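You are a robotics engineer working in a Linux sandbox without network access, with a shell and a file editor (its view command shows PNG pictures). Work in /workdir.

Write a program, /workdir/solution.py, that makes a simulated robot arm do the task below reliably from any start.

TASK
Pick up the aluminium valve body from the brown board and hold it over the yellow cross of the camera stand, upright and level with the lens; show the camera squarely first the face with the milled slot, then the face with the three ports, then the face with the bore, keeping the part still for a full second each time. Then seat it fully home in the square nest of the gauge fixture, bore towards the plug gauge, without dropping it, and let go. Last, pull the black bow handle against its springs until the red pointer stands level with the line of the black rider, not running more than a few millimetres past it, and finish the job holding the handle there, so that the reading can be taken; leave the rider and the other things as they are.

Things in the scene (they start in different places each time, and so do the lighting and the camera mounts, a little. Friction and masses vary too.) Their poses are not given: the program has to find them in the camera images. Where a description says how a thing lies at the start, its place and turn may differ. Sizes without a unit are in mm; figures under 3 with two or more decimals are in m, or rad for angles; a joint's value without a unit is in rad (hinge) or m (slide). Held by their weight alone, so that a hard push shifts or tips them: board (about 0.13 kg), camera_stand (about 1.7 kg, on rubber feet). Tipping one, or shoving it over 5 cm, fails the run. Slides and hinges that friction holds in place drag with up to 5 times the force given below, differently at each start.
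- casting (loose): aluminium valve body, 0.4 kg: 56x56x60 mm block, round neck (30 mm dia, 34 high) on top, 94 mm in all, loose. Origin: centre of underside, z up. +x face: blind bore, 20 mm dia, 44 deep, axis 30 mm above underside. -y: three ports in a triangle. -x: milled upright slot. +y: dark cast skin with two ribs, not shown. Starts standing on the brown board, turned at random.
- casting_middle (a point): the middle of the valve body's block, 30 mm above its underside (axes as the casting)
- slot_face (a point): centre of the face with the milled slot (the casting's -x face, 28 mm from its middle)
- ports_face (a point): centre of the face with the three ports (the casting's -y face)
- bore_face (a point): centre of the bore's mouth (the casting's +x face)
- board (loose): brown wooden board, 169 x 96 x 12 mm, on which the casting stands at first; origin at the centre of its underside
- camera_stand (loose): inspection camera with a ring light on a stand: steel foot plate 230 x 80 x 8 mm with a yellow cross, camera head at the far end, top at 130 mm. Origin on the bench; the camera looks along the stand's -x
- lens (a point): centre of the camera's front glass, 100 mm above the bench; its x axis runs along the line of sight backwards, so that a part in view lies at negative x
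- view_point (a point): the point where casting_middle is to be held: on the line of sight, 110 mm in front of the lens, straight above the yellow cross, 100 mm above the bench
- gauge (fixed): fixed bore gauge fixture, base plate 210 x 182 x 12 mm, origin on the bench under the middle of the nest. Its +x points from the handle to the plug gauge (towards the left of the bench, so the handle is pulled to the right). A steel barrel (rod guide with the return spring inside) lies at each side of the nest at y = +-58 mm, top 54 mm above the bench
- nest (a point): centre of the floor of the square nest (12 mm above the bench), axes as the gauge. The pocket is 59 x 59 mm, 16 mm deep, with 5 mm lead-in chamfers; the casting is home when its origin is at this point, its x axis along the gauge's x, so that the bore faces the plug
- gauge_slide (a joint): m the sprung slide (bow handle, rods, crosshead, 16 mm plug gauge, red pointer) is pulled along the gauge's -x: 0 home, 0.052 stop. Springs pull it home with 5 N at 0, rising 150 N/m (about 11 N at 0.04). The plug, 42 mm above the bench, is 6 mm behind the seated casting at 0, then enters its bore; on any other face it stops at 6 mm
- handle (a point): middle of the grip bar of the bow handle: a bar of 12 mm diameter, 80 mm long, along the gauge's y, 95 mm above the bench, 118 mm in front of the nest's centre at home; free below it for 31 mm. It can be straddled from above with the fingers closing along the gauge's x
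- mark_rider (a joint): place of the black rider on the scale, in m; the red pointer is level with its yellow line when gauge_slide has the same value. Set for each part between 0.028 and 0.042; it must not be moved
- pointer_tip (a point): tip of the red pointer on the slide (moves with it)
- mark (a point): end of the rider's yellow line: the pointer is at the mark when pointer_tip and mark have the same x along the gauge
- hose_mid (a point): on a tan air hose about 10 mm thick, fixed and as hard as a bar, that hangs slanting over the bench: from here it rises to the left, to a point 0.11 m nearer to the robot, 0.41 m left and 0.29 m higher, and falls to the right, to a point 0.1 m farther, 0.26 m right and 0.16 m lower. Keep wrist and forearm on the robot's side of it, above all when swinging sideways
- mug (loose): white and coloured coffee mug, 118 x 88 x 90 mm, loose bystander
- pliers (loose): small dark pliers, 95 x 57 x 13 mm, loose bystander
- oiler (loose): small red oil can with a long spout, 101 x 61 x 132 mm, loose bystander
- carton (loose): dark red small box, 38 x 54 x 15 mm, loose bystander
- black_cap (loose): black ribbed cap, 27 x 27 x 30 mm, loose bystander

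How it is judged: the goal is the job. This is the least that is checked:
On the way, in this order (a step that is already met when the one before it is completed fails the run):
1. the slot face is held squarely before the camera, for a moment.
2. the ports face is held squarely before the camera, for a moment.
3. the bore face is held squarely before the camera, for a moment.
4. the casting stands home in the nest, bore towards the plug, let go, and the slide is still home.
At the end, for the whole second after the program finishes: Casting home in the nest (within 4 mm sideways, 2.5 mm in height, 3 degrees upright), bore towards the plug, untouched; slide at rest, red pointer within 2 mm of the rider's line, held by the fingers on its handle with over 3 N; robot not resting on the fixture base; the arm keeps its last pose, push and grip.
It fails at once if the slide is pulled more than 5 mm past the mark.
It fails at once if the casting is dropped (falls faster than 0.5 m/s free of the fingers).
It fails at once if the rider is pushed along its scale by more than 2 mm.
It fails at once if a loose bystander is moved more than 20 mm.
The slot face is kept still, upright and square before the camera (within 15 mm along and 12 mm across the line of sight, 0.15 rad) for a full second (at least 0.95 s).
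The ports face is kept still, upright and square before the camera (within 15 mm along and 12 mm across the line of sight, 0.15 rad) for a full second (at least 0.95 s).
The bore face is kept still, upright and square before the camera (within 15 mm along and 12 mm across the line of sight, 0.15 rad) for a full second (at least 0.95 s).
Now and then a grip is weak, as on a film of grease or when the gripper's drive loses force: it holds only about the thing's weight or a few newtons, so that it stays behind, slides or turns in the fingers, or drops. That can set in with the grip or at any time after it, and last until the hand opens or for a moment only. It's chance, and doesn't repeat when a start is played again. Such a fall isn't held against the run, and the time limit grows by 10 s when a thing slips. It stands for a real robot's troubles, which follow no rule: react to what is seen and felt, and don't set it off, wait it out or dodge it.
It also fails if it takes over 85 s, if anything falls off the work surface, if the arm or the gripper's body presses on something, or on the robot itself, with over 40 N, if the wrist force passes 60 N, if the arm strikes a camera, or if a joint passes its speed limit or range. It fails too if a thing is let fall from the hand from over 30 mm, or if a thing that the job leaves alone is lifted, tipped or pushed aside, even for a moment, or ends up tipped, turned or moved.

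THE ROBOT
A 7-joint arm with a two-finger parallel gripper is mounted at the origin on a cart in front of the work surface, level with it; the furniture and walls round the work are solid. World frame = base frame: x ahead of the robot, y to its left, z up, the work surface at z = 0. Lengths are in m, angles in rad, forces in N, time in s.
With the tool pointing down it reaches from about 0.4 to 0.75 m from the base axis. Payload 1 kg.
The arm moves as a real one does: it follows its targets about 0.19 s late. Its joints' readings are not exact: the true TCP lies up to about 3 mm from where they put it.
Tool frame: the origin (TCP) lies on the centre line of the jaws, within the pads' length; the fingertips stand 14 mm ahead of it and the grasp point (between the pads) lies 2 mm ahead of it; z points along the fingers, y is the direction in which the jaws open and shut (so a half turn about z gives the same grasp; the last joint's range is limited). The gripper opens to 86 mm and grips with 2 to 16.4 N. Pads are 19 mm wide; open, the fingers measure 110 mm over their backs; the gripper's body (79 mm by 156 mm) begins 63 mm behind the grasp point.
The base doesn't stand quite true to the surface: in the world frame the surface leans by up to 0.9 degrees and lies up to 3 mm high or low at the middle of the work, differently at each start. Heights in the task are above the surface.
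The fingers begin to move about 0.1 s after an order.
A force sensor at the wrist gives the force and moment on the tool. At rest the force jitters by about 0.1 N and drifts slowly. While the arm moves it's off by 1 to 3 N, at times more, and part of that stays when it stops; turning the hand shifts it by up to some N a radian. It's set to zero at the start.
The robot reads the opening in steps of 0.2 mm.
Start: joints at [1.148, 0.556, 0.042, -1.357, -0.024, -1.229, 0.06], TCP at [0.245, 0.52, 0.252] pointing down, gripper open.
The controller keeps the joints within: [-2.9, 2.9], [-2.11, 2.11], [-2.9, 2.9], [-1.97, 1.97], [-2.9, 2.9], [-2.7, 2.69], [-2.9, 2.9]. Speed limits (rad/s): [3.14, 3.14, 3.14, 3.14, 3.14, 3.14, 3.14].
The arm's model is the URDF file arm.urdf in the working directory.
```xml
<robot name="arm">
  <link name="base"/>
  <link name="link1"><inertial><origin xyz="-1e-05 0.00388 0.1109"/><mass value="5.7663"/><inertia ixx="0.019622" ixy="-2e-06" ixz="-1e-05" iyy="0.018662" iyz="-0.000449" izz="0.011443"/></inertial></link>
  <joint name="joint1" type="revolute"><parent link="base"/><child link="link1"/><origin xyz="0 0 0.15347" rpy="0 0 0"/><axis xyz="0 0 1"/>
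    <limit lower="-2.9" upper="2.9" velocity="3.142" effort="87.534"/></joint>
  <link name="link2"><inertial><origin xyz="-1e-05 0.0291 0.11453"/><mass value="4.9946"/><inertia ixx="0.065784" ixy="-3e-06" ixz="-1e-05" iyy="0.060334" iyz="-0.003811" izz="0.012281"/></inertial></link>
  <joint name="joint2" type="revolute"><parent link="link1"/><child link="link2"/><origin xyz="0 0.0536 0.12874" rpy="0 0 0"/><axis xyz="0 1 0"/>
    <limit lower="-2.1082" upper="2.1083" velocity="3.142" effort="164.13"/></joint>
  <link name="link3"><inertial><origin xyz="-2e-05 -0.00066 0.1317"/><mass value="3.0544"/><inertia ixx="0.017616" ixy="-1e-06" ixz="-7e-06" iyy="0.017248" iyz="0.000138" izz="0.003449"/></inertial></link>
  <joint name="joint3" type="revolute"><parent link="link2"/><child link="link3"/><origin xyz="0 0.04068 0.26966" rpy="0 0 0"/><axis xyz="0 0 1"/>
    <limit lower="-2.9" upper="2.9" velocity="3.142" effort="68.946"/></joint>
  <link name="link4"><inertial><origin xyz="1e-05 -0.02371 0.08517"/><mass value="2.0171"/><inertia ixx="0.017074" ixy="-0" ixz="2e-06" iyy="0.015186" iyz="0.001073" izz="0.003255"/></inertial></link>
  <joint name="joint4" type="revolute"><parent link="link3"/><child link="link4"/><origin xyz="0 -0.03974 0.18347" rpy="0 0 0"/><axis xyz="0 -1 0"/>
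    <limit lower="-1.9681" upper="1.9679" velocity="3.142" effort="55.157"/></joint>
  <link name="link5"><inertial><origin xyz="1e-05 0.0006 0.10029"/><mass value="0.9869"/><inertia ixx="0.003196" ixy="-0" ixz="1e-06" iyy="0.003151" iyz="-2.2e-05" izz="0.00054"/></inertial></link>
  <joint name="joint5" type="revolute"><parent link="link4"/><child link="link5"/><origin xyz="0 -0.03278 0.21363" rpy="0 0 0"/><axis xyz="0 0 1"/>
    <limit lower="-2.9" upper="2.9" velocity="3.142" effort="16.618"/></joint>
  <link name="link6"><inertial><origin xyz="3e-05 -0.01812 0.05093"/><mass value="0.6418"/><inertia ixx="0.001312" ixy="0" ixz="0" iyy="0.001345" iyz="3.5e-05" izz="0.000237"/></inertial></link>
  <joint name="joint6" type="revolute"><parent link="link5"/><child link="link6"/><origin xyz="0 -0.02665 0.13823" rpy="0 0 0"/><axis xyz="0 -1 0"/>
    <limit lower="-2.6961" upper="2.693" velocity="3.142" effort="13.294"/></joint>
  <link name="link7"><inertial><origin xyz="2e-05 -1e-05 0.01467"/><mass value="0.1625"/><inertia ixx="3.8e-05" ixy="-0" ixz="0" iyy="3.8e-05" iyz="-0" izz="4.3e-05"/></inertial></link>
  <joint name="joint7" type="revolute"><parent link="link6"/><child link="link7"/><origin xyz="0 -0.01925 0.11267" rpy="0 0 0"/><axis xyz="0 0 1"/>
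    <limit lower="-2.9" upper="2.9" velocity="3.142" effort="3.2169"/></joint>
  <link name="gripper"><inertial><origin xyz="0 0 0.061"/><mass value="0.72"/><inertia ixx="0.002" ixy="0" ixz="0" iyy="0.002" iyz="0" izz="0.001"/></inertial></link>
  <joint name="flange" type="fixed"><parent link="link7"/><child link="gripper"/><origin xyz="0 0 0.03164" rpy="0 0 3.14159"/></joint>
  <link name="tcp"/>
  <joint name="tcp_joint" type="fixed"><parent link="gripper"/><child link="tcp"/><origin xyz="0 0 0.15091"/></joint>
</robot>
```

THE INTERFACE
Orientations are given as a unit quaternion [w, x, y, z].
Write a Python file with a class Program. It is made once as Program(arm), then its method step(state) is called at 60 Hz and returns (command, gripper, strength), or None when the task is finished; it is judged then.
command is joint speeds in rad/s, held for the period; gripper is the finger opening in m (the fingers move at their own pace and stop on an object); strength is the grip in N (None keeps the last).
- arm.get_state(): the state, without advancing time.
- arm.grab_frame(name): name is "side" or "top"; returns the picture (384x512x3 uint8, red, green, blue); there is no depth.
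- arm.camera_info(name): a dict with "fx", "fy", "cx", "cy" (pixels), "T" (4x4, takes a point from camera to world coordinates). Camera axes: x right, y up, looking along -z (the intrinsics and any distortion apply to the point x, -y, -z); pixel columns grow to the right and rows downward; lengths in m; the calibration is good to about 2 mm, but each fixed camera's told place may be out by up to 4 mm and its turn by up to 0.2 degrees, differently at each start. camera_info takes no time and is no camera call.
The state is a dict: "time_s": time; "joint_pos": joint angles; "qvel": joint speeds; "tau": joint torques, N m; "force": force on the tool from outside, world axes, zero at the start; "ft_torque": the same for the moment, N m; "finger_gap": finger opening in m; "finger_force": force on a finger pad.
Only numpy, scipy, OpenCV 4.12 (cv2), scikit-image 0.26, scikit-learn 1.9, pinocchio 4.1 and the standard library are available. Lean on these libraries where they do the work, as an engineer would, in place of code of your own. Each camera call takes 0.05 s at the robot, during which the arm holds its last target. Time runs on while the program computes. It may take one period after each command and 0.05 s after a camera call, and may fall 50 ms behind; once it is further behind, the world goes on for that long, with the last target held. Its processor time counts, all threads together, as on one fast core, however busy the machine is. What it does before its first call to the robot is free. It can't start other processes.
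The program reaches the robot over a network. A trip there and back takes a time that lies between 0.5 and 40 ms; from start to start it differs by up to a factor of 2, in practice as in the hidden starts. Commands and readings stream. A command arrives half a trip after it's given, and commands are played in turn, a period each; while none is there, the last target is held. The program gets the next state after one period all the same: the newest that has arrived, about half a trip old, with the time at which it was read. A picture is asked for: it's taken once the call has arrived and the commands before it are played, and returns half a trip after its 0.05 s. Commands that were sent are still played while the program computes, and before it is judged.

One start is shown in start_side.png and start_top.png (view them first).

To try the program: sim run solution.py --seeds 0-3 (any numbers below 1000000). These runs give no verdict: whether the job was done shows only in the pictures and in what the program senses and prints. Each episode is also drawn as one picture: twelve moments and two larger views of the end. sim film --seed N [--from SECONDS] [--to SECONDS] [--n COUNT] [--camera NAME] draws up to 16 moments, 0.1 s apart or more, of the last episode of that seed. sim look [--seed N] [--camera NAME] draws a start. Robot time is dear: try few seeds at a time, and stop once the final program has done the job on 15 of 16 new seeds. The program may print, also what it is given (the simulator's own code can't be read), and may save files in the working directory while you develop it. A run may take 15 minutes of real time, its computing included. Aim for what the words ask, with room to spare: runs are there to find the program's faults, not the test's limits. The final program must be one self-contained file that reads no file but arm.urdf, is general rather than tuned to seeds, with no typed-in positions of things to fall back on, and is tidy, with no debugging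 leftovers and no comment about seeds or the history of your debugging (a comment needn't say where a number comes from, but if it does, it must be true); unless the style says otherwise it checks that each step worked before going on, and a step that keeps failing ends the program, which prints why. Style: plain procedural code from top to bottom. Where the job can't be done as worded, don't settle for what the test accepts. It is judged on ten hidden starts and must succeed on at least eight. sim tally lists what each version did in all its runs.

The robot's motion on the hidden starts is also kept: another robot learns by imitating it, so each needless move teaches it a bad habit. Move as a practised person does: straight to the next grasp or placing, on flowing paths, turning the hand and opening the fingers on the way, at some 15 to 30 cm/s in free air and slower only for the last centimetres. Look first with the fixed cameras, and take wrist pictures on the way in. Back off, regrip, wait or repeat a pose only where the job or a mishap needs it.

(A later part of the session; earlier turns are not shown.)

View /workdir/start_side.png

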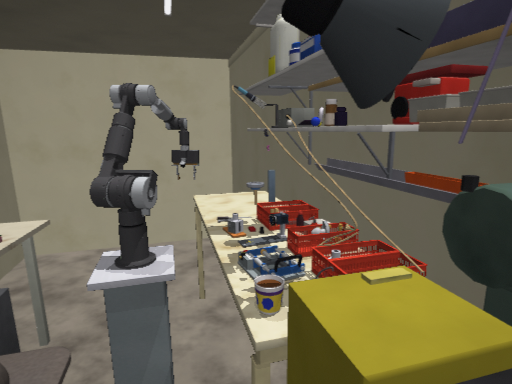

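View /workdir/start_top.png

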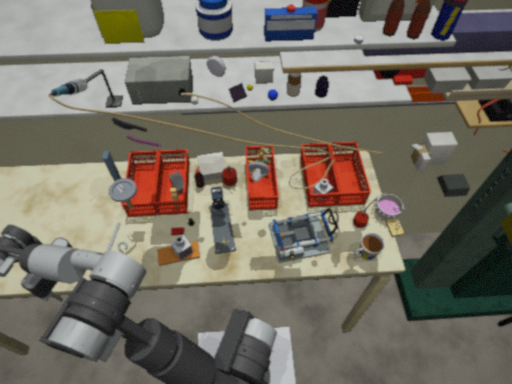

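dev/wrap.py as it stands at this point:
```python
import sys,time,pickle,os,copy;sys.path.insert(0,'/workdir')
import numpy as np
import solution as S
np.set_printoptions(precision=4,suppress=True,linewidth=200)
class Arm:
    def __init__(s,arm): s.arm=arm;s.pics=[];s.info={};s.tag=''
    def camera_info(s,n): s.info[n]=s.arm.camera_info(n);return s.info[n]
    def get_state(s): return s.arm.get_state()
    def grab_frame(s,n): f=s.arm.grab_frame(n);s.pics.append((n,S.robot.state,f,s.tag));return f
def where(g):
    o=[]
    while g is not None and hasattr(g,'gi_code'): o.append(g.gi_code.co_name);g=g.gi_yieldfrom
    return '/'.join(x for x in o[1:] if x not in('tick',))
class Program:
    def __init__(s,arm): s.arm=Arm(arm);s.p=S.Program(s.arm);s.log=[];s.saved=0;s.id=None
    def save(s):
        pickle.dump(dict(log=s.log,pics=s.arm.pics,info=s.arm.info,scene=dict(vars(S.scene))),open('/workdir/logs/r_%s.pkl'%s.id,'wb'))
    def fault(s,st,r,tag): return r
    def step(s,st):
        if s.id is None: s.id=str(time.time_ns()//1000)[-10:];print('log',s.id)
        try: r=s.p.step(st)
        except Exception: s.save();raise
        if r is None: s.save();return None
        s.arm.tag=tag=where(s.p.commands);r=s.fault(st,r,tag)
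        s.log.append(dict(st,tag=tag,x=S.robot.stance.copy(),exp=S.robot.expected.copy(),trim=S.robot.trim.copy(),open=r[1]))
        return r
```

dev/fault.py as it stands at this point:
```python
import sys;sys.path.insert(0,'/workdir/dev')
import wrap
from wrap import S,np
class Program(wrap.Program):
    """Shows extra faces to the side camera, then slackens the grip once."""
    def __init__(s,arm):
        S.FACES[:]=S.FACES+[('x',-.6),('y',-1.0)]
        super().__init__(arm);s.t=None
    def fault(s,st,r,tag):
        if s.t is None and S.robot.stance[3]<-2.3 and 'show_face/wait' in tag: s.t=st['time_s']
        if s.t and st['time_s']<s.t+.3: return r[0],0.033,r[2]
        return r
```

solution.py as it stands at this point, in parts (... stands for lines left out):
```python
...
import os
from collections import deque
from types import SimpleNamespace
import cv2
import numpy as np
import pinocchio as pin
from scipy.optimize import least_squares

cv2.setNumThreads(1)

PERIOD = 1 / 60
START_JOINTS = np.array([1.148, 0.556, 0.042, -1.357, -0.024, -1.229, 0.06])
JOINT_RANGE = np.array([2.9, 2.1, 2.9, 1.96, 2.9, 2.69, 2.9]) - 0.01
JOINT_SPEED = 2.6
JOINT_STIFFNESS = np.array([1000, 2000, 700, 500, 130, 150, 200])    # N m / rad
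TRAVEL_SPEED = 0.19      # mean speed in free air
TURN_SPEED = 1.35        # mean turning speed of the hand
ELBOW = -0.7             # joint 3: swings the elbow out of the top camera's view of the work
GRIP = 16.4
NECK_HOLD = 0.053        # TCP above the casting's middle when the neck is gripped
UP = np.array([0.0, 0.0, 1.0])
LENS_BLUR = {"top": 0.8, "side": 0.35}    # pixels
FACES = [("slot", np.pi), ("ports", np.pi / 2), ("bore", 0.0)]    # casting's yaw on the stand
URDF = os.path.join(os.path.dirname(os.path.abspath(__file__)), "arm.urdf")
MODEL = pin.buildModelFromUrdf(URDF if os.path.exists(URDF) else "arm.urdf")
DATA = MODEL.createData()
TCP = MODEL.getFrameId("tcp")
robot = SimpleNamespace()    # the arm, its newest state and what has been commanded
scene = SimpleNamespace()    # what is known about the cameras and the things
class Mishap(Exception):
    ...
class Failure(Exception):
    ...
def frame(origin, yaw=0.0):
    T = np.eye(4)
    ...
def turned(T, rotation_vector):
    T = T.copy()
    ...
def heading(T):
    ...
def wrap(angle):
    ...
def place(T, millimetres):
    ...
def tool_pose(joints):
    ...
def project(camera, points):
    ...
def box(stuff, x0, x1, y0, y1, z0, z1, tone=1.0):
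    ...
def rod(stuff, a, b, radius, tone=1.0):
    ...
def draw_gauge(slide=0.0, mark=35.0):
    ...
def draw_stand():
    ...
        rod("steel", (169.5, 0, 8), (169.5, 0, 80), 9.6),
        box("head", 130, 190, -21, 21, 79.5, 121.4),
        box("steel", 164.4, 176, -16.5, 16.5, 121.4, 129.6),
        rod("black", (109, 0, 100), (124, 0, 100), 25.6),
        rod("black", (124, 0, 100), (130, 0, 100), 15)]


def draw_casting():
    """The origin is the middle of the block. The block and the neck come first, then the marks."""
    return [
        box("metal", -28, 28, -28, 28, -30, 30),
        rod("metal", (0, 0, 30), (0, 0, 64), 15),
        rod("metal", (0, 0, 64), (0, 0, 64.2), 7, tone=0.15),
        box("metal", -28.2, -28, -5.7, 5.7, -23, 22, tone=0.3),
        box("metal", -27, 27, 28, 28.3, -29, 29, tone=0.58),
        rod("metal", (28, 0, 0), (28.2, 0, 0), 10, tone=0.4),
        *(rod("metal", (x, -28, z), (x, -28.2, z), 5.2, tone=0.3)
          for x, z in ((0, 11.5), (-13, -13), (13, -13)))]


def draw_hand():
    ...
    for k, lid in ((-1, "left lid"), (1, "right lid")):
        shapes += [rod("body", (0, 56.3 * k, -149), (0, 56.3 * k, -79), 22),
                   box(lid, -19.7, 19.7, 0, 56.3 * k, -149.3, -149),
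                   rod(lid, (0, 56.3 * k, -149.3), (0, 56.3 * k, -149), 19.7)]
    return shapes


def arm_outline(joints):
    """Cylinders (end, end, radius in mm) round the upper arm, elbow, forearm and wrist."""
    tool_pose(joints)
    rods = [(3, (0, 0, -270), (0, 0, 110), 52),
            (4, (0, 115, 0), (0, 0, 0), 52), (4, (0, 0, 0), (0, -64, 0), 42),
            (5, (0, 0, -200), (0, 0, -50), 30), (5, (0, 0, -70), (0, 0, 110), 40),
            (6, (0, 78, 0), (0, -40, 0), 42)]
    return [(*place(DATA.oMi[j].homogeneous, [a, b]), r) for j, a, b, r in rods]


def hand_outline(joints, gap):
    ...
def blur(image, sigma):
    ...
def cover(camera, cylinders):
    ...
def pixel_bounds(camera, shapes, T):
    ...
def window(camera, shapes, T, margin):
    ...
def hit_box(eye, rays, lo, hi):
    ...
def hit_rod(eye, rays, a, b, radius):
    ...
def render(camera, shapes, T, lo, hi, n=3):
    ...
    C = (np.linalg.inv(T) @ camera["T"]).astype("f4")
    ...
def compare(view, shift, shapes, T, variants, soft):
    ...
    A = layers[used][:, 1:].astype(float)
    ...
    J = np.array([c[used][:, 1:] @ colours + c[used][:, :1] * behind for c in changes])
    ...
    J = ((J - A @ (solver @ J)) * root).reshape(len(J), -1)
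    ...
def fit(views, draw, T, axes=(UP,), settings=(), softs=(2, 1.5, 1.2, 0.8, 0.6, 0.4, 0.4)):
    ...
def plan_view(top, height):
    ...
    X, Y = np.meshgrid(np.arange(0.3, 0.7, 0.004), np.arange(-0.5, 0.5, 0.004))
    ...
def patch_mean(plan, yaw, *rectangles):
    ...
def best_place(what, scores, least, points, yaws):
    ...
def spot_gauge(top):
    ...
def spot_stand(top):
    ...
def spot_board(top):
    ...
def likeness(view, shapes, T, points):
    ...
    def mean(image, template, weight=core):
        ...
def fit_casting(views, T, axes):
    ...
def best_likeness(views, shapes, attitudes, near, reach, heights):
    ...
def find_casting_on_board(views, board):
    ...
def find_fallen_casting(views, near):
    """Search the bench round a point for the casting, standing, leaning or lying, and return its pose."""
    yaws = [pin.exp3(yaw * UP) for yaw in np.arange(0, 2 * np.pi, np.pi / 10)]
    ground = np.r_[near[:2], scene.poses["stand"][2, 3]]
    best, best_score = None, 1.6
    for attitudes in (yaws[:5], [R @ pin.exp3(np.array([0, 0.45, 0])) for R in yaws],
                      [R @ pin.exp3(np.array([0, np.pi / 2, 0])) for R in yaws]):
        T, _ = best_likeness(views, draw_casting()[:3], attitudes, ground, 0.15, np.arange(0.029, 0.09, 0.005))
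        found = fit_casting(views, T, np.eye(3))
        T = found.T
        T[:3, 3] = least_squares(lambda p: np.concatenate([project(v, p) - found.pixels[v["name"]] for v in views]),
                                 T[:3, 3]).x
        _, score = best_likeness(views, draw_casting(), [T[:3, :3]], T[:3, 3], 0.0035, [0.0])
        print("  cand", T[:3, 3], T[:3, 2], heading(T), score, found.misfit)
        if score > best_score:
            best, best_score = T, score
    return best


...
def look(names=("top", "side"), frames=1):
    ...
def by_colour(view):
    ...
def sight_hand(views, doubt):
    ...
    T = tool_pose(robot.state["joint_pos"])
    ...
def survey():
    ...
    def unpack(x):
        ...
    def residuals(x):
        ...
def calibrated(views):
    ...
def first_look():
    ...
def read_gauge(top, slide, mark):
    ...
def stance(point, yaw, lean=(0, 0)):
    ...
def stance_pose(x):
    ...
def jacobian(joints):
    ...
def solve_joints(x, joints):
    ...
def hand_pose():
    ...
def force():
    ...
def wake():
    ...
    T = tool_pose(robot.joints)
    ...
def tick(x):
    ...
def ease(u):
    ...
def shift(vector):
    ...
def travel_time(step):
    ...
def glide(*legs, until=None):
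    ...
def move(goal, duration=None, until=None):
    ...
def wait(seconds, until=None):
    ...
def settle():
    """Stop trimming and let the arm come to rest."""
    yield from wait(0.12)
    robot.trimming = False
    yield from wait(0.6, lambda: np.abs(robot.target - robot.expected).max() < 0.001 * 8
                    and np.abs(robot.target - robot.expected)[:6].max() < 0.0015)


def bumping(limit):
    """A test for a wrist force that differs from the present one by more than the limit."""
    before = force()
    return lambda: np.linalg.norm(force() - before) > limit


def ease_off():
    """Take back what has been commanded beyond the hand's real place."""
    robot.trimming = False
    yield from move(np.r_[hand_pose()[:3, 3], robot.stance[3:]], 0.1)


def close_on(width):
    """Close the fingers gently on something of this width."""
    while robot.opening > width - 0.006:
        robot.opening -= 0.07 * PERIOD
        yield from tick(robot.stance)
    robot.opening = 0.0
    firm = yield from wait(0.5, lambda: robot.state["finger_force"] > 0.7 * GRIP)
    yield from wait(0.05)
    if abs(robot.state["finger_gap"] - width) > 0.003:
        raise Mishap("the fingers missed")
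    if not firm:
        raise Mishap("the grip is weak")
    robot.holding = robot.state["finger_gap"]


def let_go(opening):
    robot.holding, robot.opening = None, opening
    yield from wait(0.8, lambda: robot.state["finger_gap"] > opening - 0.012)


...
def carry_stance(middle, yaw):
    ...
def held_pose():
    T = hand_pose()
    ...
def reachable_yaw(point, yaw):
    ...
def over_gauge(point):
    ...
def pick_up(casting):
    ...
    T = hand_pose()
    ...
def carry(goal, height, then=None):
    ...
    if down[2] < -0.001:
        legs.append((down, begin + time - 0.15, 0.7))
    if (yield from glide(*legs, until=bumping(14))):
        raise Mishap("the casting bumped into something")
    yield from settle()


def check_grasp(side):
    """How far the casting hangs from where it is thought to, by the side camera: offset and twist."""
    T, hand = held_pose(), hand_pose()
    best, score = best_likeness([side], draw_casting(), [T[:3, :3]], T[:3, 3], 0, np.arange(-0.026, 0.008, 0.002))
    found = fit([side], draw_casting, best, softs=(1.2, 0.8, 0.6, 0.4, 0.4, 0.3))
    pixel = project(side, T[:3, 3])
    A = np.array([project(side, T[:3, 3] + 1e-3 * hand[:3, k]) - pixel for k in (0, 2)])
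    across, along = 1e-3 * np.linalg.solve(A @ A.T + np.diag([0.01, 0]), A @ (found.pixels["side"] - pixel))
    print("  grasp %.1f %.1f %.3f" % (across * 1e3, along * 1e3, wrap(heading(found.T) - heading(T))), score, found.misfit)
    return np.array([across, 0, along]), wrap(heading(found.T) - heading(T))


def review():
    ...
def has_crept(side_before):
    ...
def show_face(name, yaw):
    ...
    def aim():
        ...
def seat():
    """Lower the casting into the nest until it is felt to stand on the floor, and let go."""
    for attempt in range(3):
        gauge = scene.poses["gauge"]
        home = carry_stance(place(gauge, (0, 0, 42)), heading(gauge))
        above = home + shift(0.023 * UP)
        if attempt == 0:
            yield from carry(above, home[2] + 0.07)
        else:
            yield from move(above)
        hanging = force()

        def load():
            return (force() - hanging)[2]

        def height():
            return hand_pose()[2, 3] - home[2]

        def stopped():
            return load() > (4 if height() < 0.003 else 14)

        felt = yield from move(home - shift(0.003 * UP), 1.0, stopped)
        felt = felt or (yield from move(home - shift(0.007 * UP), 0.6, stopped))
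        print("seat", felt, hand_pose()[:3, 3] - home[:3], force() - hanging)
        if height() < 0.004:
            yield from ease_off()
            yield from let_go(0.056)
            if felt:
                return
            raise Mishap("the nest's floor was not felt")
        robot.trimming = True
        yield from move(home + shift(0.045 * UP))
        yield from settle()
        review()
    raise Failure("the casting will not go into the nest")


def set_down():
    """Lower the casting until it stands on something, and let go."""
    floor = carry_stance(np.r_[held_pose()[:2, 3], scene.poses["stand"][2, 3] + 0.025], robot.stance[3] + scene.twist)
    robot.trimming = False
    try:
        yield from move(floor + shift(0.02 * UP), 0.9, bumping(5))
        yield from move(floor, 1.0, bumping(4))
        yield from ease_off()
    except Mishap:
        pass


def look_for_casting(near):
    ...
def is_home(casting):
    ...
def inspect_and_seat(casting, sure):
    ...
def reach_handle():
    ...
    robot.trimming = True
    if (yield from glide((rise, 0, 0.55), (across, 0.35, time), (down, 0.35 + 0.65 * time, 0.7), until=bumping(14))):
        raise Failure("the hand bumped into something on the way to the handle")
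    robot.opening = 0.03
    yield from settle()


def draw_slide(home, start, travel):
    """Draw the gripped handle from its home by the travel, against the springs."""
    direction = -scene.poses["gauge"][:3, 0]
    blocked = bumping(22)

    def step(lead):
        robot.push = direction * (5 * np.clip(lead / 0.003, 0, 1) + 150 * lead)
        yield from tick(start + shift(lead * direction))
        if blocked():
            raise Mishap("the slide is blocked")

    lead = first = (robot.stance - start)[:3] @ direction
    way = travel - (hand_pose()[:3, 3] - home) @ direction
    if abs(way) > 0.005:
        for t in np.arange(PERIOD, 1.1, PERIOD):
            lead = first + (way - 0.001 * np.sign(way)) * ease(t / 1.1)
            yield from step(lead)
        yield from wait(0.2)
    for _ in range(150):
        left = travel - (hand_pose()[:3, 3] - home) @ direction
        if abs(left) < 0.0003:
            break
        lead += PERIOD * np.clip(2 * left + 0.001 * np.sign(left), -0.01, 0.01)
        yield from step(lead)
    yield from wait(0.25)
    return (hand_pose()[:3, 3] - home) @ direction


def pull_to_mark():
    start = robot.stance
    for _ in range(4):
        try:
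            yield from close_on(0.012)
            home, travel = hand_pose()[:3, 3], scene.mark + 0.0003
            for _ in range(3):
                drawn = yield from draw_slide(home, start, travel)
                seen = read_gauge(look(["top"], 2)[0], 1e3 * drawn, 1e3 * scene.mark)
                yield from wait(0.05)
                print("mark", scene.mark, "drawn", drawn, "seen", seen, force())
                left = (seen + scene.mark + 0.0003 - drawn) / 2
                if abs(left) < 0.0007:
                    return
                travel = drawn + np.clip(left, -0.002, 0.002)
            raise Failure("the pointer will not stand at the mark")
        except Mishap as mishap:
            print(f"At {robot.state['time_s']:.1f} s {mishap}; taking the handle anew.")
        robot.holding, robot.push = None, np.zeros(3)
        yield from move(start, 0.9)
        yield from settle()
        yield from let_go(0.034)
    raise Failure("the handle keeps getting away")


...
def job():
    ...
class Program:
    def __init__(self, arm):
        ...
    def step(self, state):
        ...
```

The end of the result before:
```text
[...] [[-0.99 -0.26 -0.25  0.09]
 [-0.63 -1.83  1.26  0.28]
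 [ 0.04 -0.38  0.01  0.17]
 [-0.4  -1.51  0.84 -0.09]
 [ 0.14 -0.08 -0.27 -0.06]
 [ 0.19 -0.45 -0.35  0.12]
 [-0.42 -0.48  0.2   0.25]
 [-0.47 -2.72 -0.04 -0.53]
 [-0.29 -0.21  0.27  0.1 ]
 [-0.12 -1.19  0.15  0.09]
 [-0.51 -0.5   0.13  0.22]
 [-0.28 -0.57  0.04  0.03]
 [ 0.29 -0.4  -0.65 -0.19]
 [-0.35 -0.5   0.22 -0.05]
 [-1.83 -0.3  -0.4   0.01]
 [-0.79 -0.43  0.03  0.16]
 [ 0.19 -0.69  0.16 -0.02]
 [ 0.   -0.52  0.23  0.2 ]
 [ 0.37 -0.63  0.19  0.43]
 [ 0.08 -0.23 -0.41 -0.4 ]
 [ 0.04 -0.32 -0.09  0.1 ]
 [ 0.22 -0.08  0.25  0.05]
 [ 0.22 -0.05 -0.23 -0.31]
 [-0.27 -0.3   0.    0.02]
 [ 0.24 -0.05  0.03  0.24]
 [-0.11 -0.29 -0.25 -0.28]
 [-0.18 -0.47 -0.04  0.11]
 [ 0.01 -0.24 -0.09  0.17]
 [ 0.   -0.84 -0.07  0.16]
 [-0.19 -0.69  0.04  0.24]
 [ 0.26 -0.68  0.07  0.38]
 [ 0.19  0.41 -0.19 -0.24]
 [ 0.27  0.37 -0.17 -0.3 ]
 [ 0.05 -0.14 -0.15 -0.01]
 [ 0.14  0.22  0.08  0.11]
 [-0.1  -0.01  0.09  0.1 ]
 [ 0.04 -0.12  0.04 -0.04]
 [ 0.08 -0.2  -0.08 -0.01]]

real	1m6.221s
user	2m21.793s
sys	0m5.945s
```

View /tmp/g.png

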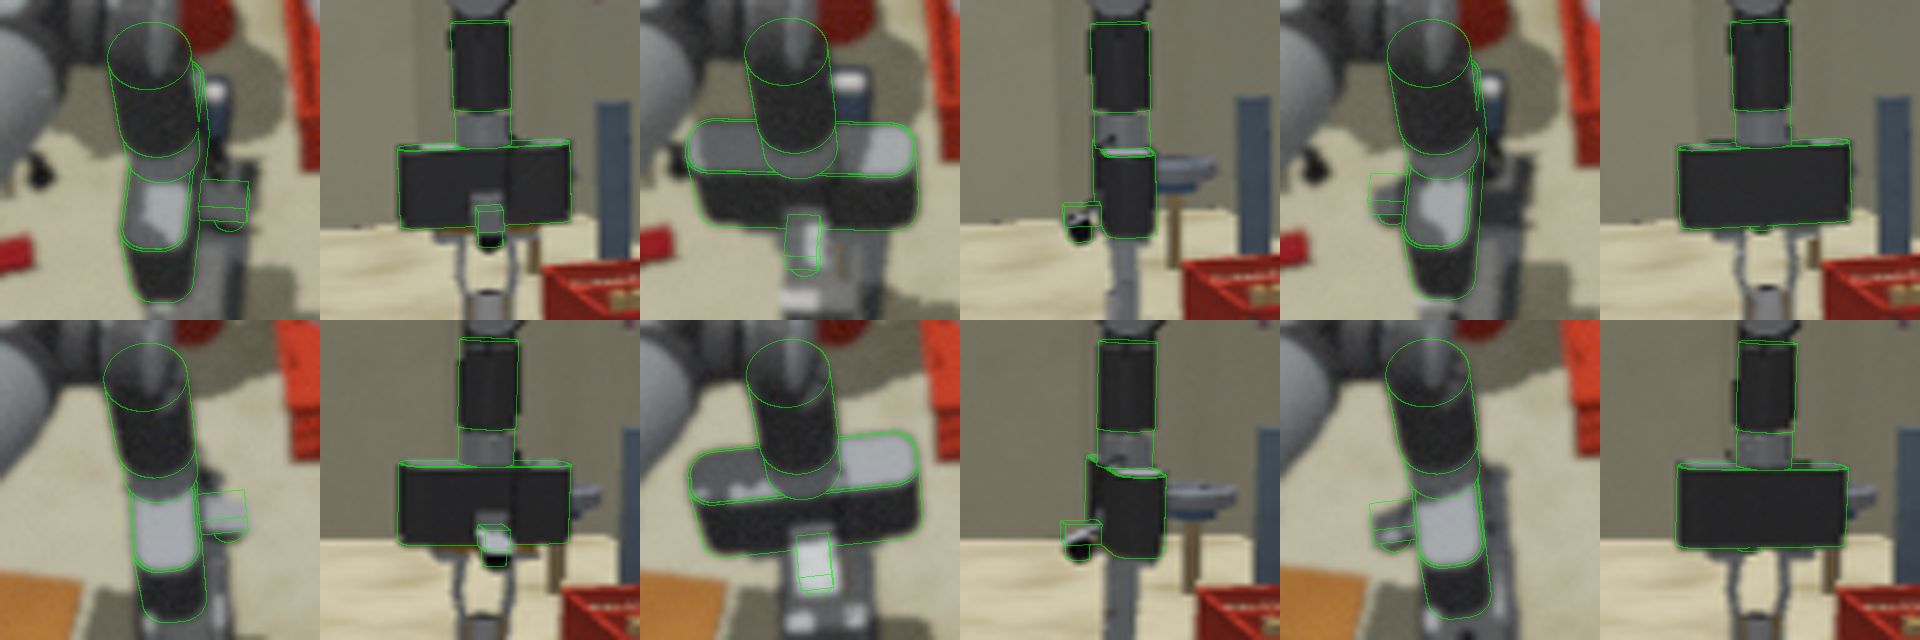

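```bash
cd /workdir && python3 - <<'E'
s=open('solution.py').read()
a=s.index('def draw_casting');b=s.index('def arm_outline')
s=s[:a]+'''def draw_casting(faces=True):
    """The origin is the middle of the block. The bore is as bright as its face and doesn't show."""
    shapes = [box("metal", -28, 28, -28, 28, -30, 30),
              rod("metal", (0, 0, 30), (0, 0, 64), 15),
              rod("metal", (0, 0, 64), (0, 0, 64.2), 7, tone=0.15)]
    if faces:
        shapes += [box("metal", -28.1, -28, -6, 6, -23, 22.3, tone=0.35),
                   box("metal", -27.5, 27.5, 28, 28.3, -29.5, 29.5, tone=0.57)]
        shapes += [rod("metal", (x, -28, z), (x, -28.2, z), 5.1, tone=0.3)
                   for x, z in ((0, 12.5), (-13, -12.5), (13, -12.5))]
    return shapes


def draw_hand():
    """The gripper's body and the wrist behind it, in the tool frame."""
    shapes = [rod("flange", (0, 0, -180.7), (0, 0, -148), 24.6),
              rod("body", (0, 0, -258), (0, 0, -180.7), 25.8),
              box("bracket", -54.4, -20, -11, 11, -97, -78.7),
              rod("body", (-41, 0, -83.4), (-41, 0, -65), 10.8)]
    for k, lid in ((-1, "left lid"), (1, "right lid")):
        for stuff, inset, z0, z1 in (("body", 0, -147.8, -78.6), (lid, 2, -148.2, -147.8)):
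            shapes += [box(stuff, inset - 21.7, 21.7 - inset, 0, 59.5 * k, z0, z1),
                       box(stuff, -4.5, 4.5, 0, (76.7 - inset) * k, z0, z1)]
            shapes += [rod(stuff, (x, 59.5 * k, z0), (x, 59.5 * k, z1), 17.2 - inset) for x in (-4.5, 4.5)]
    return shapes


'''+s[b:]
s=s.replace("draw_casting()[:3]","draw_casting(faces=False)")
s=s.replace("[1000, 2000, 700, 500, 130, 150, 200]","[950, 2500, 650, 220, 120, 155, 200]")
s=s.replace('''    """Stop trimming and let the arm come to rest."""
    yield from wait(0.12)
    robot.trimming = False
    yield from wait(0.6, lambda: np.abs(robot.target - robot.expected).max() < 0.001 * 8
                    and np.abs(robot.target - robot.expected)[:6].max() < 0.0015)
''','''    """Let the arm catch up with its commands."""
    yield from wait(0.15)
    yield from wait(0.6, lambda: np.all(np.abs(robot.target - robot.expected) < [0.002] * 6 + [0.008]))
''')
s=s.replace('''def ease_off():
    """Take back what has been commanded beyond the hand's real place."""
    robot.trimming = False
    yield from move(np.r_[hand_pose()[:3, 3], robot.stance[3:]], 0.1)


''','')
s=s.replace('''    while robot.opening > width - 0.006:''','''    robot.trimming = False
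    while robot.opening > width - 0.006:''')
s=s.replace('''    robot.holding, robot.opening = None, opening
    yield from wait(0.8''','''    """Open the fingers, and take back what has been commanded beyond the hand's real place."""
    robot.holding, robot.opening, robot.trimming = None, opening, False
    yield from move(np.r_[hand_pose()[:3, 3], robot.stance[3:]], 0.2)
    yield from wait(0.8''')
s=s.replace("            yield from ease_off()\n","").replace("        yield from ease_off()\n","")
s=s.replace("        hanging = force()\n","        hanging, robot.trimming = force(), False\n")
a=s.index('def check_grasp');b=s.index('def seat')
s=s[:a]+'''def measure_grasp(side):
    """How the casting hangs in the fingers, by the side camera: its offset and its twist."""
    T, hand = held_pose(), hand_pose()
    rough, score = best_likeness([side], draw_casting(), [T[:3, :3]], T[:3, 3], 0, np.arange(-0.026, 0.008, 0.002))
    found = fit([side], draw_casting, rough, softs=(1.2, 0.8, 0.6, 0.4, 0.4, 0.3))
    pixel = project(side, T[:3, 3])
    A = np.array([project(side, T[:3, 3] + 1e-3 * hand[:3, k]) - pixel for k in (0, 2)])
    across, along = 1e-3 * np.linalg.solve(A @ A.T + np.diag([0.01, 0]), A @ (found.pixels["side"] - pixel))
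    print("  grasp %.1f %.1f %.3f" % (across * 1e3, along * 1e3, wrap(heading(found.T) - heading(T))), score, found.misfit)
    return scene.offset + (across, 0, along), scene.twist + wrap(heading(found.T) - heading(T))


def review():
    """With the arm at rest, refine the survey and the casting's place in the fingers."""
    views = look(("side", "top"))[::-1]
    sight_hand(views, doubt=0.25)
    survey()
    offset, twist = measure_grasp(calibrated(views)[1])
    scene.offset = scene.offset + (offset - scene.offset) * (1 if abs(offset[2] - scene.offset[2]) > 0.003 else 0.7)
    scene.twist += (twist - scene.twist) * (1 if abs(twist - scene.twist) > 0.09 else 0.25)
    yield from tick(robot.stance)
    return offset, twist


def show_face(name, yaw):
    """Hold a face squarely before the lens, and still for over a second."""
    def aim():
        return place(scene.poses["stand"], (0, 0, 100)), heading(scene.poses["stand"]) + yaw

    for _ in range(3):
        goal = carry_stance(*aim())
        if np.linalg.norm(goal[:3] - robot.stance[:3]) < 0.01:
            yield from move(goal)
            yield from settle()
        else:
            yield from carry(goal, goal[2])
        start = robot.state["time_s"]
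        offset, twist = yield from review()
        if robot.state["finger_force"] < 0.5 * GRIP or offset[2] > NECK_HOLD + 0.012:
            break
        error = np.linalg.inv(frame(*aim())) @ held_pose()
        print(name, error[:3, 3], heading(error))
        if np.linalg.norm(error[:3, 3]) > 0.007 or abs(heading(error)) > 0.07:
            continue
        yield from wait(start + 1.02 - robot.state["time_s"])
        offset_now, twist_now = measure_grasp(look(["side"])[0])
        yield from wait(0.04)
        if abs(offset_now[2] - offset[2]) < 0.0025 and abs(twist_now - twist) < 0.08:
            return
        scene.offset, scene.twist = offset_now, twist_now
    raise Mishap(f"the casting slips in the fingers while its {name} face is shown")


'''+s[b:]
s=s.replace("(way - 0.001 * np.sign(way))","(way - 0.002 * np.sign(way))").replace("if abs(left) < 0.0003:","if left * np.sign(way) < 0.0003:").replace("np.clip(2 * left + 0.001 * np.sign(left), -0.01, 0.01)","np.clip(2 * left + 0.0015 * np.sign(left), -0.01, 0.01)")
open('solution.py','w').write(s)
s=open('dev/wrap.py').read()
s=s.replace("        if r is None: s.save();return None\n","""        if r is None:
            s.tail=getattr(s,'tail',0)+1
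            if s.tail==1: s.p0=S.hand_pose()[:3,3];s.t_end=st['time_s']
            if st['time_s']<s.t_end+1.1: s.log.append(dict(s.log[-1],**st,**{}));return np.zeros(7),S.robot.opening,S.GRIP
            s.arm.tag='end';V=S.look(frames=2)
            print('END t=%.1f drift'%s.t_end,(S.hand_pose()[:3,3]-s.p0)*1e3,'left %.2f'%(1e3*S.read_gauge(V[0],1e3*S.scene.mark,1e3*S.scene.mark)),'gap',st['finger_gap'],st['finger_force']);s.save();return None
""")
open('dev/wrap.py','w').write(s)
E
cat > dev/probe.py <<'E'
import sys;sys.path.insert(0,'/workdir/dev')
import wrap
from wrap import S,np
def seat():
    g=S.scene.poses['gauge'];home=S.carry_stance(S.place(g,(0,0,42)),S.heading(g))
    yield from S.carry(home+S.shift(.023*S.UP),home[2]+.07)
    yield from S.review()
    home2=S.carry_stance(S.place(S.scene.poses['gauge'],(0,0,42)),S.heading(g))
    f0=S.force();S.robot.trimming=False
    mid=home+S.shift(.005*S.UP);yield from S.move(mid,1.2);c=[]
    for k in(0,1):
        p=[]
        for sg in(-1,1):
            yield from S.move(mid+S.shift(sg*.012*g[:3,k]),1.3,lambda:(S.force()-f0)@g[:3,k]*sg<-2.5)
            yield from S.wait(.3);p.append((S.place(S.hand_pose(),(0,0,83))-home[:3])@g[:3,k])
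        c.append(np.mean(p));mid=mid+S.shift(c[-1]*g[:3,k]);print('  play',round((p[1]-p[0])*1e3,1));yield from S.move(mid,.4)
    yield from S.move(mid-S.shift(.012*S.UP),1.5,lambda:(S.force()-f0)[2]>3);z=S.hand_pose()[2,3]
    truth=np.r_[(mid[:3])[:2],z];S.scene.truth=truth
    print('TRUTH-aim',(truth-home[:3])*1e3,' after review',(truth-home2[:3])*1e3)
    yield from S.let_go(.056)
S.seat=seat
Program=wrap.Program
E
sim run dev/probe.py --seeds 5-12 | grep -v drawn
```

```text
seed 5: ran (29.95 s, 1.02 s of it while the program computed)
  peaks (forces smoothed over 0.04 s; joint_speed as a share of its limit): {'wrist_N': 11.75, 'joint_speed': 0.79}
  printed:
    log 1932421535
      grasp 0.9 0.2 -0.024 1.1456704 5.921545047213687
    slot [0.0018 0.0013 0.0015] -0.0073738821834518995
      grasp 1.3 0.5 -0.012 1.0690075 5.8648974654377986
      grasp -0.8 -0.1 -0.020 1.2053981 5.911627325603092
    ports [ 0.0021  0.0009 -0.0024] -0.0037475723598459167
      grasp -0.3 0.2 -0.008 1.2332827 5.9700240495386305
      grasp -0.4 1.4 0.011 1.0454104 5.924449330641797
    bore [-0.0011 -0.0024 -0.0006] 0.001783950182558345
      grasp 0.1 0.3 -0.021 1.0666091 5.855104477186646
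      grasp -1.7 1.8 0.010 0.79323965 6.713808275589797
      play 5.7
      play 15.4
    TRUTH-aim [ 0.3703 -0.4952  3.5348]  after review [-1.1438 -0.2238  2.7879]
    END t=27.2 drift [-0.0005 -0.0005 -0.0338] left -0.41 gap 0.011596 16.399223506450653
seed 6: ran (29.91 s, 1.01 s of it while the program computed)
  peaks (forces smoothed over 0.04 s; joint_speed as a share of its limit): {'wrist_N': 10.01, 'joint_speed': 0.8}
  printed:
    log 1932300955
      grasp -0.5 -1.4 -0.011 1.1065762 5.300865803168123
    slot [ 0.0002  0.0001 -0.0003] -0.0032148809652645786
      grasp -0.8 -0.8 -0.021 1.1289709 5.311808675754651
      grasp -0.1 0.0 -0.023 1.1589619 5.201635983021381
    ports [-0.      0.0012 -0.0015] -0.0061577240418428675
      grasp -0.6 0.1 -0.005 1.1329378 5.394268809879731
      grasp 0.5 -0.4 0.006 0.83298516 5.296430759430111
    bore [-0.0007  0.0003 -0.0004] 0.002624488331804918
      grasp 0.6 -0.7 0.001 0.8652611 5.2188213737512275
      grasp -2.2 0.3 -0.008 0.714151 5.924187354475706
      play 5.1
      play 14.7
    TRUTH-aim [ 3.1558  1.5129 -0.1882]  after review [1.5176 0.7105 0.8312]
    END t=27.2 drift [-0.0109 -0.0347  0.0232] left 0.57 gap 0.011596 16.400127410888672
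seed 7: ran (35.26 s, 2.33 s of it while the program computed)
  peaks (forces smoothed over 0.04 s; joint_speed as a share of its limit): {'wrist_N': 12.91, 'joint_speed': 0.82}
  printed:
    log 1932317024
    At 4.8 s the grip gave way; looking for the casting.
      cand [0.4763 0.2221 0.0448] [ 0.0159 -0.0291  0.9995] 1.6196058235542392 2.8779716 5.791714044391863
      cand [0.4758 0.2242 0.0461] [ 0.005  -0.1045  0.9945] 1.6892415762669064 2.7888925 5.98665508650201
      cand [0.4753 0.2206 0.0445] [-0.0416  0.9989 -0.0218] -2.4871816077704048 2.277143 6.438954732679006
      grasp -0.8 -1.1 -0.094 1.0402443 5.605616706989055
    slot [0.0017 0.0024 0.0011] -0.09565866590168161
      grasp -1.0 -0.3 0.018 1.0805943 5.607487043043297
    slot [-0.0002 -0.0002 -0.0007] 0.004273157016720485
      grasp -0.6 -0.2 0.021 1.0625778 5.570552053260909
      grasp 3.5 0.5 0.029 0.95259327 5.828954435632587
    ports [-0.0001 -0.0039 -0.0001] 0.008336070151976571
      grasp 1.4 -0.4 0.017 1.0950271 5.686520188164378
      grasp 0.4 -0.5 0.017 0.9467408 5.834789142621637
    bore [-0.0003  0.0003 -0.0001] 0.00621595300703915
      grasp 0.4 -0.4 0.018 0.925342 5.815499570739116
      grasp -0.1 3.6 0.058 0.80719286 6.59305488483161
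      play 1.7
      play 15.2
    TRUTH-aim [-1.7963  1.9025  2.206 ]  after review [-1.8388  2.0144 -1.0025]
    END t=32.5 drift [ 0.0056 -0.0134  0.0273] left -0.75 gap 0.011596 16.40680432319641
seed 8: ran (30.89 s, 0.94 s of it while the program computed)
  peaks (forces smoothed over 0.04 s; joint_speed as a share of its limit): {'wrist_N': 12.25, 'joint_speed': 0.8}
  printed:
    log 1932301871
      grasp 0.1 0.8 -0.062 0.9013089 5.084971347724877
    slot [0.0002 0.0024 0.0005] -0.016727056910349265
      grasp 0.4 0.7 -0.023 0.8644952 5.0866938182196915
      grasp -1.2 6.6 -0.018 0.90583503 5.32632029433817
    ports [-0.0003  0.0013 -0.007 ] -0.00244435806177257
      grasp -0.7 -1.2 -0.001 0.7975832 5.344425131929068
    ports [0.0001 0.0002 0.0017] 0.0005151646549961178
      grasp -0.1 -0.4 -0.007 0.8236163 5.337702373436519
      grasp -0.7 0.4 0.008 0.4499756 5.140045216870884
    bore [-0.0014  0.0003 -0.0009] 0.0027467144010086065
      grasp -0.3 0.0 -0.014 0.508584 5.15948368685761
      grasp -0.1 0.1 -0.010 0.55920917 6.278802810207546
      play 4.4
      play 22.4
    TRUTH-aim [-0.16    1.1894  1.0289]  after review [-0.7803  1.0233  1.4601]
    END t=28.2 drift [ 0.0407 -0.0013  0.0253] left -0.60 gap 0.011596 16.401920467615128
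seed 9: ran (28.56 s, 0.84 s of it while the program computed)
  peaks (forces smoothed over 0.04 s; joint_speed as a share of its limit): {'wrist_N': 10.82, 'joint_speed': 0.82}
  printed:
    log 1982449629
      grasp -1.1 2.4 0.005 1.0567837 5.436336205412528
    slot [-0.0017 -0.0019 -0.0005] 0.0014300327723013543
      grasp -1.4 0.5 0.004 1.0896497 5.453243182966084
      grasp -0.7 0.6 0.035 1.1517857 5.686379248546714
    ports [ 0.0006  0.0011 -0.0002] 0.009769840582964713
      grasp -0.0 0.1 0.022 1.1339145 5.688050103288337
      grasp 1.0 -0.2 0.012 0.76535416 5.610070104148769
    bore [-0.0003 -0.0018  0.0006] 0.002335102699102477
      grasp 0.9 -0.7 0.023 0.81177473 5.583516583844729
      grasp -1.9 2.2 0.000 0.7288765 5.7879363882417865
      play 4.8
      play 12.3
    TRUTH-aim [ 2.8745 -0.4041  4.2126]  after review [ 1.7418 -0.2695  3.019 ]
    END t=25.9 drift [ 0.0361 -0.0092  0.0042] left -0.48 gap 0.011596 16.400296837091446
seed 10: ran (29.16 s, 0.99 s of it while the program computed)
  peaks (forces smoothed over 0.04 s; joint_speed as a share of its limit): {'wrist_N': 10.75, 'joint_speed': 0.82}
  printed:
    log 1982696688
      grasp 1.7 -1.3 0.038 0.85508645 5.30867241992735
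    slot [ 0.0008 -0.0017  0.0002] 0.010094894456301072
      grasp 1.4 0.0 0.006 0.83743876 5.315588919007028
      grasp -1.8 -0.7 -0.017 0.9258292 5.400313585100098
    ports [ 0.0017  0.0016 -0.0005] -0.003948370948019251
      grasp -0.5 0.2 0.011 0.9479938 5.431476637833206
      grasp 0.3 -0.1 -0.014 0.8425724 5.258749996603928
    bore [ 0.0005 -0.0009  0.0008] -0.002718874390567374
      grasp 0.3 0.2 -0.019 0.77366996 5.250942714871432
      grasp -2.6 0.7 0.004 0.72219586 5.889843985813738
      play 5.5
      play 11.5
    TRUTH-aim [ 2.2073 -0.0323  2.4715]  after review [ 0.1091 -0.405   2.4717]
    END t=26.4 drift [ 0.0189 -0.0221  0.0113] left 0.03 gap 0.011596 16.40334650874138
seed 11: ran (30.67 s, 0.99 s of it while the program computed)
  peaks (forces smoothed over 0.04 s; joint_speed as a share of its limit): {'wrist_N': 12.41, 'joint_speed': 0.8}
  printed:
    log 1989213707
      grasp 4.1 3.2 -0.008 0.99097085 5.010321869424984
    slot [ 0.0003 -0.0035 -0.0024] -0.003603287917413489
      grasp 3.8 1.2 -0.005 0.97551215 4.986395978656664
      grasp -2.2 1.5 -0.018 0.89839935 5.014448656230294
    ports [-0.0006  0.0076  0.0016] -0.004970520750862572
      grasp -1.5 0.1 0.035 0.95953685 5.090780151700792
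    ports [-0.0017  0.0009  0.0006] 0.00661602719679766
      grasp -0.6 -0.2 0.020 0.9699665 5.095248138125185
      grasp -0.8 0.7 0.008 0.5412785 5.0148664735950295
    bore [ 0.0007  0.0019 -0.0015] 0.0032468021079099657
      grasp -0.6 0.2 0.041 0.5356419 4.982993757138051
      grasp 0.3 -0.1 -0.005 0.77884483 5.922241253663163
      play 5.4
      play 19.9
    TRUTH-aim [-1.6892  1.619   1.0068]  after review [-2.4326  1.6577  1.2134]
    END t=28.0 drift [-0.052  -0.0078 -0.0033] left -0.01 gap 0.011596 16.400824785232544
seed 12: ran (30.12 s, 0.88 s of it while the program computed)
  peaks (forces smoothed over 0.04 s; joint_speed as a share of its limit): {'wrist_N': 11.01, 'joint_speed': 0.78}
  printed:
    log 2003265598
      grasp 1.6 2.7 -0.014 1.1945003 5.870029526416333
    slot [ 0.0012 -0.     -0.    ] -0.0031586631912410286
      grasp 1.5 1.3 -0.032 1.2218566 5.919084248417817
      grasp -1.5 1.1 -0.001 1.1617823 5.8877850165703025
    ports [ 0.0016  0.0015 -0.0006] 0.001897970581864693
      grasp -0.1 -0.1 -0.045 1.2383273 5.697537083430047
      grasp -0.2 0.6 -0.034 1.1156813 5.772227960433089
    bore [ 0.0008  0.     -0.    ] -0.008035212182576272
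      grasp -0.4 -0.1 -0.024 1.1422687 5.771498727384526
      grasp -0.8 0.7 -0.024 0.8456323 6.489578241865265
      play 4.8
      play 15.6
    TRUTH-aim [-0.085   0.0849  2.4875]  after review [-0.891  -0.1017  2.318 ]
    END t=27.4 drift [-0.004  -0.0214  0.011 ] left -0.46 gap 0.011596 16.399940103292465
8 run
```

```bash
cd /workdir && python3 - <<'E'
s=open('solution.py').read()
s=s.replace('''    A = np.array([project(side, T[:3, 3] + 1e-3 * hand[:3, k]) - pixel for k in (0, 2)])
    across, along = 1e-3 * np.linalg.solve(A @ A.T + np.diag([0.01, 0]), A @ (found.pixels["side"] - pixel))
''','''    freedom = np.diag([0.001, 0.001, 0.005])    # it slides along the fingers most readily
    rates = project(side, T[:3, 3] + freedom @ hand[:3, :3].T) - pixel
    across, _, along = freedom @ np.linalg.pinv(rates.T) @ (found.pixels["side"] - pixel)
''')
s=s.replace("> 0.007 or abs","> 0.008 or abs")
s=s.replace('''        T = found.T
        T[:3, 3] = least''','''        if found.T[2, 2] > np.cos(0.1):
            found = fit(views, draw_casting, frame(T[:3, 3], heading(found.T)), softs=(0.8, 0.6, 0.4, 0.4, 0.3))
        T = found.T
        T[:3, 3] = least''')
open('solution.py','w').write(s)
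E
cat > dev/fault.py <<'E'
import sys,random;sys.path.insert(0,'/workdir/dev')
import wrap
from wrap import S,np
PH,LO,HI=open('/workdir/dev/phase.txt').read().split()
class Program(wrap.Program):
    """Lets the casting slide out once, at a random moment of one phase."""
    def __init__(s,arm):
        super().__init__(arm);s.t=None;s.delay=random.SystemRandom().uniform(float(LO),float(HI));s.done=False
    def fault(s,st,r,tag):
        if s.t is None and PH in tag: s.t=st['time_s']+s.delay;print('FAULT',PH,round(s.delay,2),round(s.t,2))
        if s.t and st['time_s']>s.t and not s.done:
            if PH in('draw_slide',):
                if r[1]>.02: s.done=True
                return r[0],r[1],2.5
            if st['time_s']<s.t+.22: return r[0],0.0308,r[2]
        return r
E
echo "seat/carry 0.3 1.5" > dev/phase.txt; sim run dev/fault.py --seeds 13-20 | grep -v "drawn,\|grasp\|^    slot\|^    ports\|^    bore\|printed"
```

```text
seed 13: ran (29.77 s, 2.48 s of it while the program computed)
  peaks (forces smoothed over 0.04 s; joint_speed as a share of its limit): {'wrist_N': 22.77, 'joint_speed': 0.74}
    log 2092894862
    FAULT seat/carry 0.43 13.48
    At 13.9 s the grip gave way; looking for the casting.
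      cand [ 0.4891 -0.0833  0.0291] [0. 0. 1.] 0.6504381602204246 2.146735 6.0597225146249265
      cand [ 0.5065 -0.0665  0.0339] [-0.2652 -0.2556  0.9297] -2.378238955566611 2.005621 6.660030500686048
      cand [ 0.4905 -0.0824  0.0286] [ 0.8051  0.593  -0.0073] -0.9360164017504655 1.8184819 6.474446679633894
    seat True [ 0.     -0.0009  0.0083] [-1.4934  2.2257 15.8509]
    seat True [ 0.0004 -0.001   0.0083] [-0.1051  1.7737 14.8672]
    seat True [ 0.0004 -0.001   0.0084] [ 0.1945  1.958  14.1246]
    Stopped: the casting will not go into the nest.
    END t=27.1 drift [ 0.5151 -0.413   0.1084] left 6.02 gap 0.029659 16.389646232128143
seed 14: ran (21.31 s, 3.79 s of it while the program computed)
  peaks (forces smoothed over 0.04 s; joint_speed as a share of its limit): {'wrist_N': 5.1, 'joint_speed': 0.77}
    log 2092897615
    FAULT seat/carry 0.98 13.14
    At 13.5 s the grip gave way; looking for the casting.
      cand [ 0.6487 -0.1714  0.077 ] [0.1118 0.1153 0.987 ] -1.8101804372779657 1.4508626 5.07530920030081
      cand [ 0.5888 -0.0779  0.0429] [0.1763 0.5067 0.8439] 2.8553779920637163 1.2998605 6.390222313587012
      cand [ 0.6516 -0.1656  0.0746] [-0.0136  0.9929 -0.1184] -3.1407332159566685 0.55376476 4.7974339444380645
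      cand [ 0.427  -0.062   0.0785] [0. 0. 1.] 3.041597487420109 1.4323504 6.3805640956338
      cand [ 0.4581 -0.0693  0.0212] [-0.0429  0.1633  0.9856] -1.644584368600976 0.90393925 6.3223709775185934
      cand [ 0.4216 -0.0945  0.0882] [ 0.0053  0.9989 -0.0471] 2.382498667050598 1.4389396 6.234724589355563
    Stopped: the casting is lost from sight.
    END t=18.1 drift [0.0049 0.9266 0.3808] left 3.17 gap 0.055973 0.0
seed 15: ran (29.18 s, 2.43 s of it while the program computed)
  peaks (forces smoothed over 0.04 s; joint_speed as a share of its limit): {'wrist_N': 10.68, 'joint_speed': 0.77}
    log 2092919691
    FAULT seat/carry 0.72 12.99
    At 13.4 s the grip gave way; looking for the casting.
      cand [ 0.4154 -0.0377  0.0267] [0. 0. 1.] 0.9824909094017926 2.1395938 5.918038480848232
      cand [ 0.4156 -0.0314  0.0307] [-0.0437 -0.1677  0.9849] 1.1617507465956673 2.0849857 6.431234401772926
      cand [ 0.5615 -0.1819  0.023 ] [ 0.2077 -0.9632  0.1704] 1.1431626966347284 1.7088487 6.207062845293819
    seat True [-0.0001 -0.0006 -0.0002] [-0.0739 -0.5705  4.076 ]
    mark 0.03367036004877998 drawn 0.03421668118973698 seen -0.0002020076489490563 [-1.5839 10.2118  2.5586]
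    END t=26.5 drift [-0.0116 -0.0095 -0.0218] left 0.57 gap 0.011596 16.39950066804886
seed 16: ran (31.34 s, 2.38 s of it while the program computed)
  peaks (forces smoothed over 0.04 s; joint_speed as a share of its limit): {'wrist_N': 40.68, 'joint_speed': 0.83}
    log 2092933074
    FAULT seat/carry 0.43 12.8
    At 13.2 s the grip gave way; looking for the casting.
      cand [ 0.5581 -0.1824  0.0425] [ 0.1355 -0.0712  0.9882] 1.7356327969776686 1.3197622 6.666852966083729
      cand [ 0.4714 -0.0359  0.0526] [-0.267   0.2672  0.9259] -0.9760088539163874 1.8570964 6.330015059340761
      cand [ 0.5614 -0.1738  0.0323] [ 0.1648 -0.9768  0.1367] 0.7939506528180248 1.6453959 6.496163017079574
    seat True [ 0.0014 -0.0011  0.0224] [-2.991   3.3379 14.19  ]
    seat True [-0.0013 -0.0007  0.0172] [-1.8438  2.147  14.5397]
    seat True [0.0014 0.0023 0.0146] [ 0.6278  3.6    14.1494]
    Stopped: the casting will not go into the nest.
    END t=28.6 drift [ 2.1721  2.2429 -0.2897] left 2.87 gap 0.028544 16.25799670815468
seed 17: ran (29.2 s, 2.33 s of it while the program computed)
  peaks (forces smoothed over 0.04 s; joint_speed as a share of its limit): {'wrist_N': 26.29, 'joint_speed': 0.77}
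    log 2137264836
    FAULT seat/carry 0.95 12.99
    At 13.4 s the grip gave way; looking for the casting.
      cand [ 0.4616 -0.0847  0.0327] [0.1377 0.0771 0.9875] 2.845936713963646 1.7419871 6.2629310875659945
      cand [ 0.5707 -0.069   0.0368] [-0.076  -0.5959  0.7995] -0.25706250924908663 1.1871979 5.608344435181211
      cand [ 0.4739 -0.0891  0.0268] [-0.0042  0.9983 -0.0583] 1.0365167373510529 1.5176041 6.568213188762538
    seat True [ 0.0012 -0.0012  0.0152] [-1.2903  3.3661 16.0774]
    seat True [-0.001  -0.0003  0.0142] [-1.508   2.4911 14.5186]
    seat True [-0.0015 -0.0011  0.0138] [-2.2217  3.1057 16.3623]
    Stopped: the casting will not go into the nest.
    END t=26.5 drift [0.6687 0.4773 0.2016] left 7.77 gap 0.029659 16.18365086062113
seed 18: ran (35.77 s, 6.63 s of it while the program computed)
  peaks (forces smoothed over 0.04 s; joint_speed as a share of its limit): {'wrist_N': 12.02, 'joint_speed': 0.81}
    log 2146109017
    FAULT seat/carry 1.12 13.51
    At 13.9 s the grip gave way; looking for the casting.
      cand [ 0.4402 -0.0701  0.0422] [0. 0. 1.] 1.5664886098320832 1.5224617 6.784346270929053
      cand [ 0.4256 -0.078   0.0633] [-0.0611 -0.4165  0.9071] 3.1344915754044695 1.3066914 6.56765707692394
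      cand [ 0.4281 -0.1045  0.0536] [ 0.0703  0.9965 -0.0441] 2.635764398652487 1.5665082 6.606712940766115
      cand [ 0.4414 -0.0707  0.0423] [0. 0. 1.] 2.9913781991904185 1.715288 6.620585892811939
      cand [ 0.4991 -0.1627  0.0459] [-0.0373 -0.2176  0.9753] 1.4790093232993866 1.7894949 6.094621912073112
      cand [ 0.4993 -0.1712  0.0409] [0.1858 0.9826 0.0049] -1.5069538761449286 1.6606503 6.416048407961769
    At 22.1 s the fingers missed; looking for the casting.
      cand [ 0.4387 -0.0704  0.0427] [0. 0. 1.] 3.0050296441823066 1.4899738 6.796334343374981
      cand [ 0.629  -0.1936  0.0776] [ 0.602  -0.2747  0.7497] -1.9748527946446102 1.3473998 5.403646038887629
      cand [ 0.427  -0.1034  0.0535] [-0.0035  0.9985 -0.0549] 2.637660761231534 1.5375632 6.635360899063073
      cand [ 0.4995 -0.1727  0.0411] [0. 0. 1.] 1.3923631291378882 1.8829577 5.88705239814167
      cand [ 0.4989 -0.1638  0.0471] [-0.0358 -0.2522  0.967 ] 1.4817750068342797 1.7596971 6.169320023458475
      cand [ 0.4984 -0.1766  0.0402] [ 0.2298  0.9712 -0.0624] 1.2237801545335283 1.6883287 6.44135202915839
    mark 0.038298197041731694 drawn 0.03871946317431137 seen -0.000789062699047662 [ 3.4943 11.1194  4.5437]
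    END t=33.1 drift [-0.0086 -0.0588  0.0071] left -0.69 gap 0.011596 16.400799304246902
seed 19: ran (29.82 s, 2.31 s of it while the program computed)
  peaks (forces smoothed over 0.04 s; joint_speed as a share of its limit): {'wrist_N': 11.68, 'joint_speed': 0.77}
    log 2151898096
    FAULT seat/carry 0.69 12.96
    At 13.3 s the grip gave way; looking for the casting.
      cand [0.4351 0.0024 0.0289] [0. 0. 1.] 0.5509625654754456 2.7274508 5.327898293732137
      cand [0.4359 0.0062 0.0336] [-0.0835 -0.1549  0.9844] -0.9902067776186392 2.3932357 5.783868571235052
      cand [0.436  0.0037 0.0294] [0.8624 0.5056 0.0266] -1.041042813516187 2.0439014 6.036972222833973
    seat True [-0.0003 -0.0005  0.0004] [-0.1064  0.0455  4.6407]
    mark 0.03430139817120872 drawn 0.034903605192452614 seen 3.639937412596339e-05 [-1.6649 10.4363  4.7309]
    END t=27.1 drift [-0.0228 -0.0092 -0.0176] left 0.58 gap 0.011596 16.404361724853516
seed 20: ran (30.63 s, 2.58 s of it while the program computed)
  peaks (forces smoothed over 0.04 s; joint_speed as a share of its limit): {'wrist_N': 14.26, 'joint_speed': 0.68}
    log 2155499296
    FAULT seat/carry 0.92 12.77
    At 13.2 s the grip gave way; looking for the casting.
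      cand [ 0.4542 -0.0314  0.0305] [0. 0. 1.] 1.0889758137358485 2.155779 5.619832052321146
      cand [ 0.4544 -0.0315  0.0306] [0. 0. 1.] 1.0805375527715888 2.1488953 5.619175584517473
      cand [ 0.4545 -0.0296  0.0286] [-0.4367 -0.895  -0.0907] -2.0715550712465243 1.8503363 6.180913529292344
    seat True [-0.0004 -0.0003  0.0027] [0.067  1.6707 4.3743]
    mark 0.0376854342019651 drawn 0.039105816145521576 seen -0.0016620466297950145 [-1.1243 10.9459  4.1083]
    mark 0.0376854342019651 drawn 0.03773578000948548 seen -0.00033354140612582483 [ 0.3551  9.6387 10.3962]
    END t=27.9 drift [ 0.0165  0.0126 -0.0093] left -0.11 gap 0.011596 16.40284761786461
8 run
```

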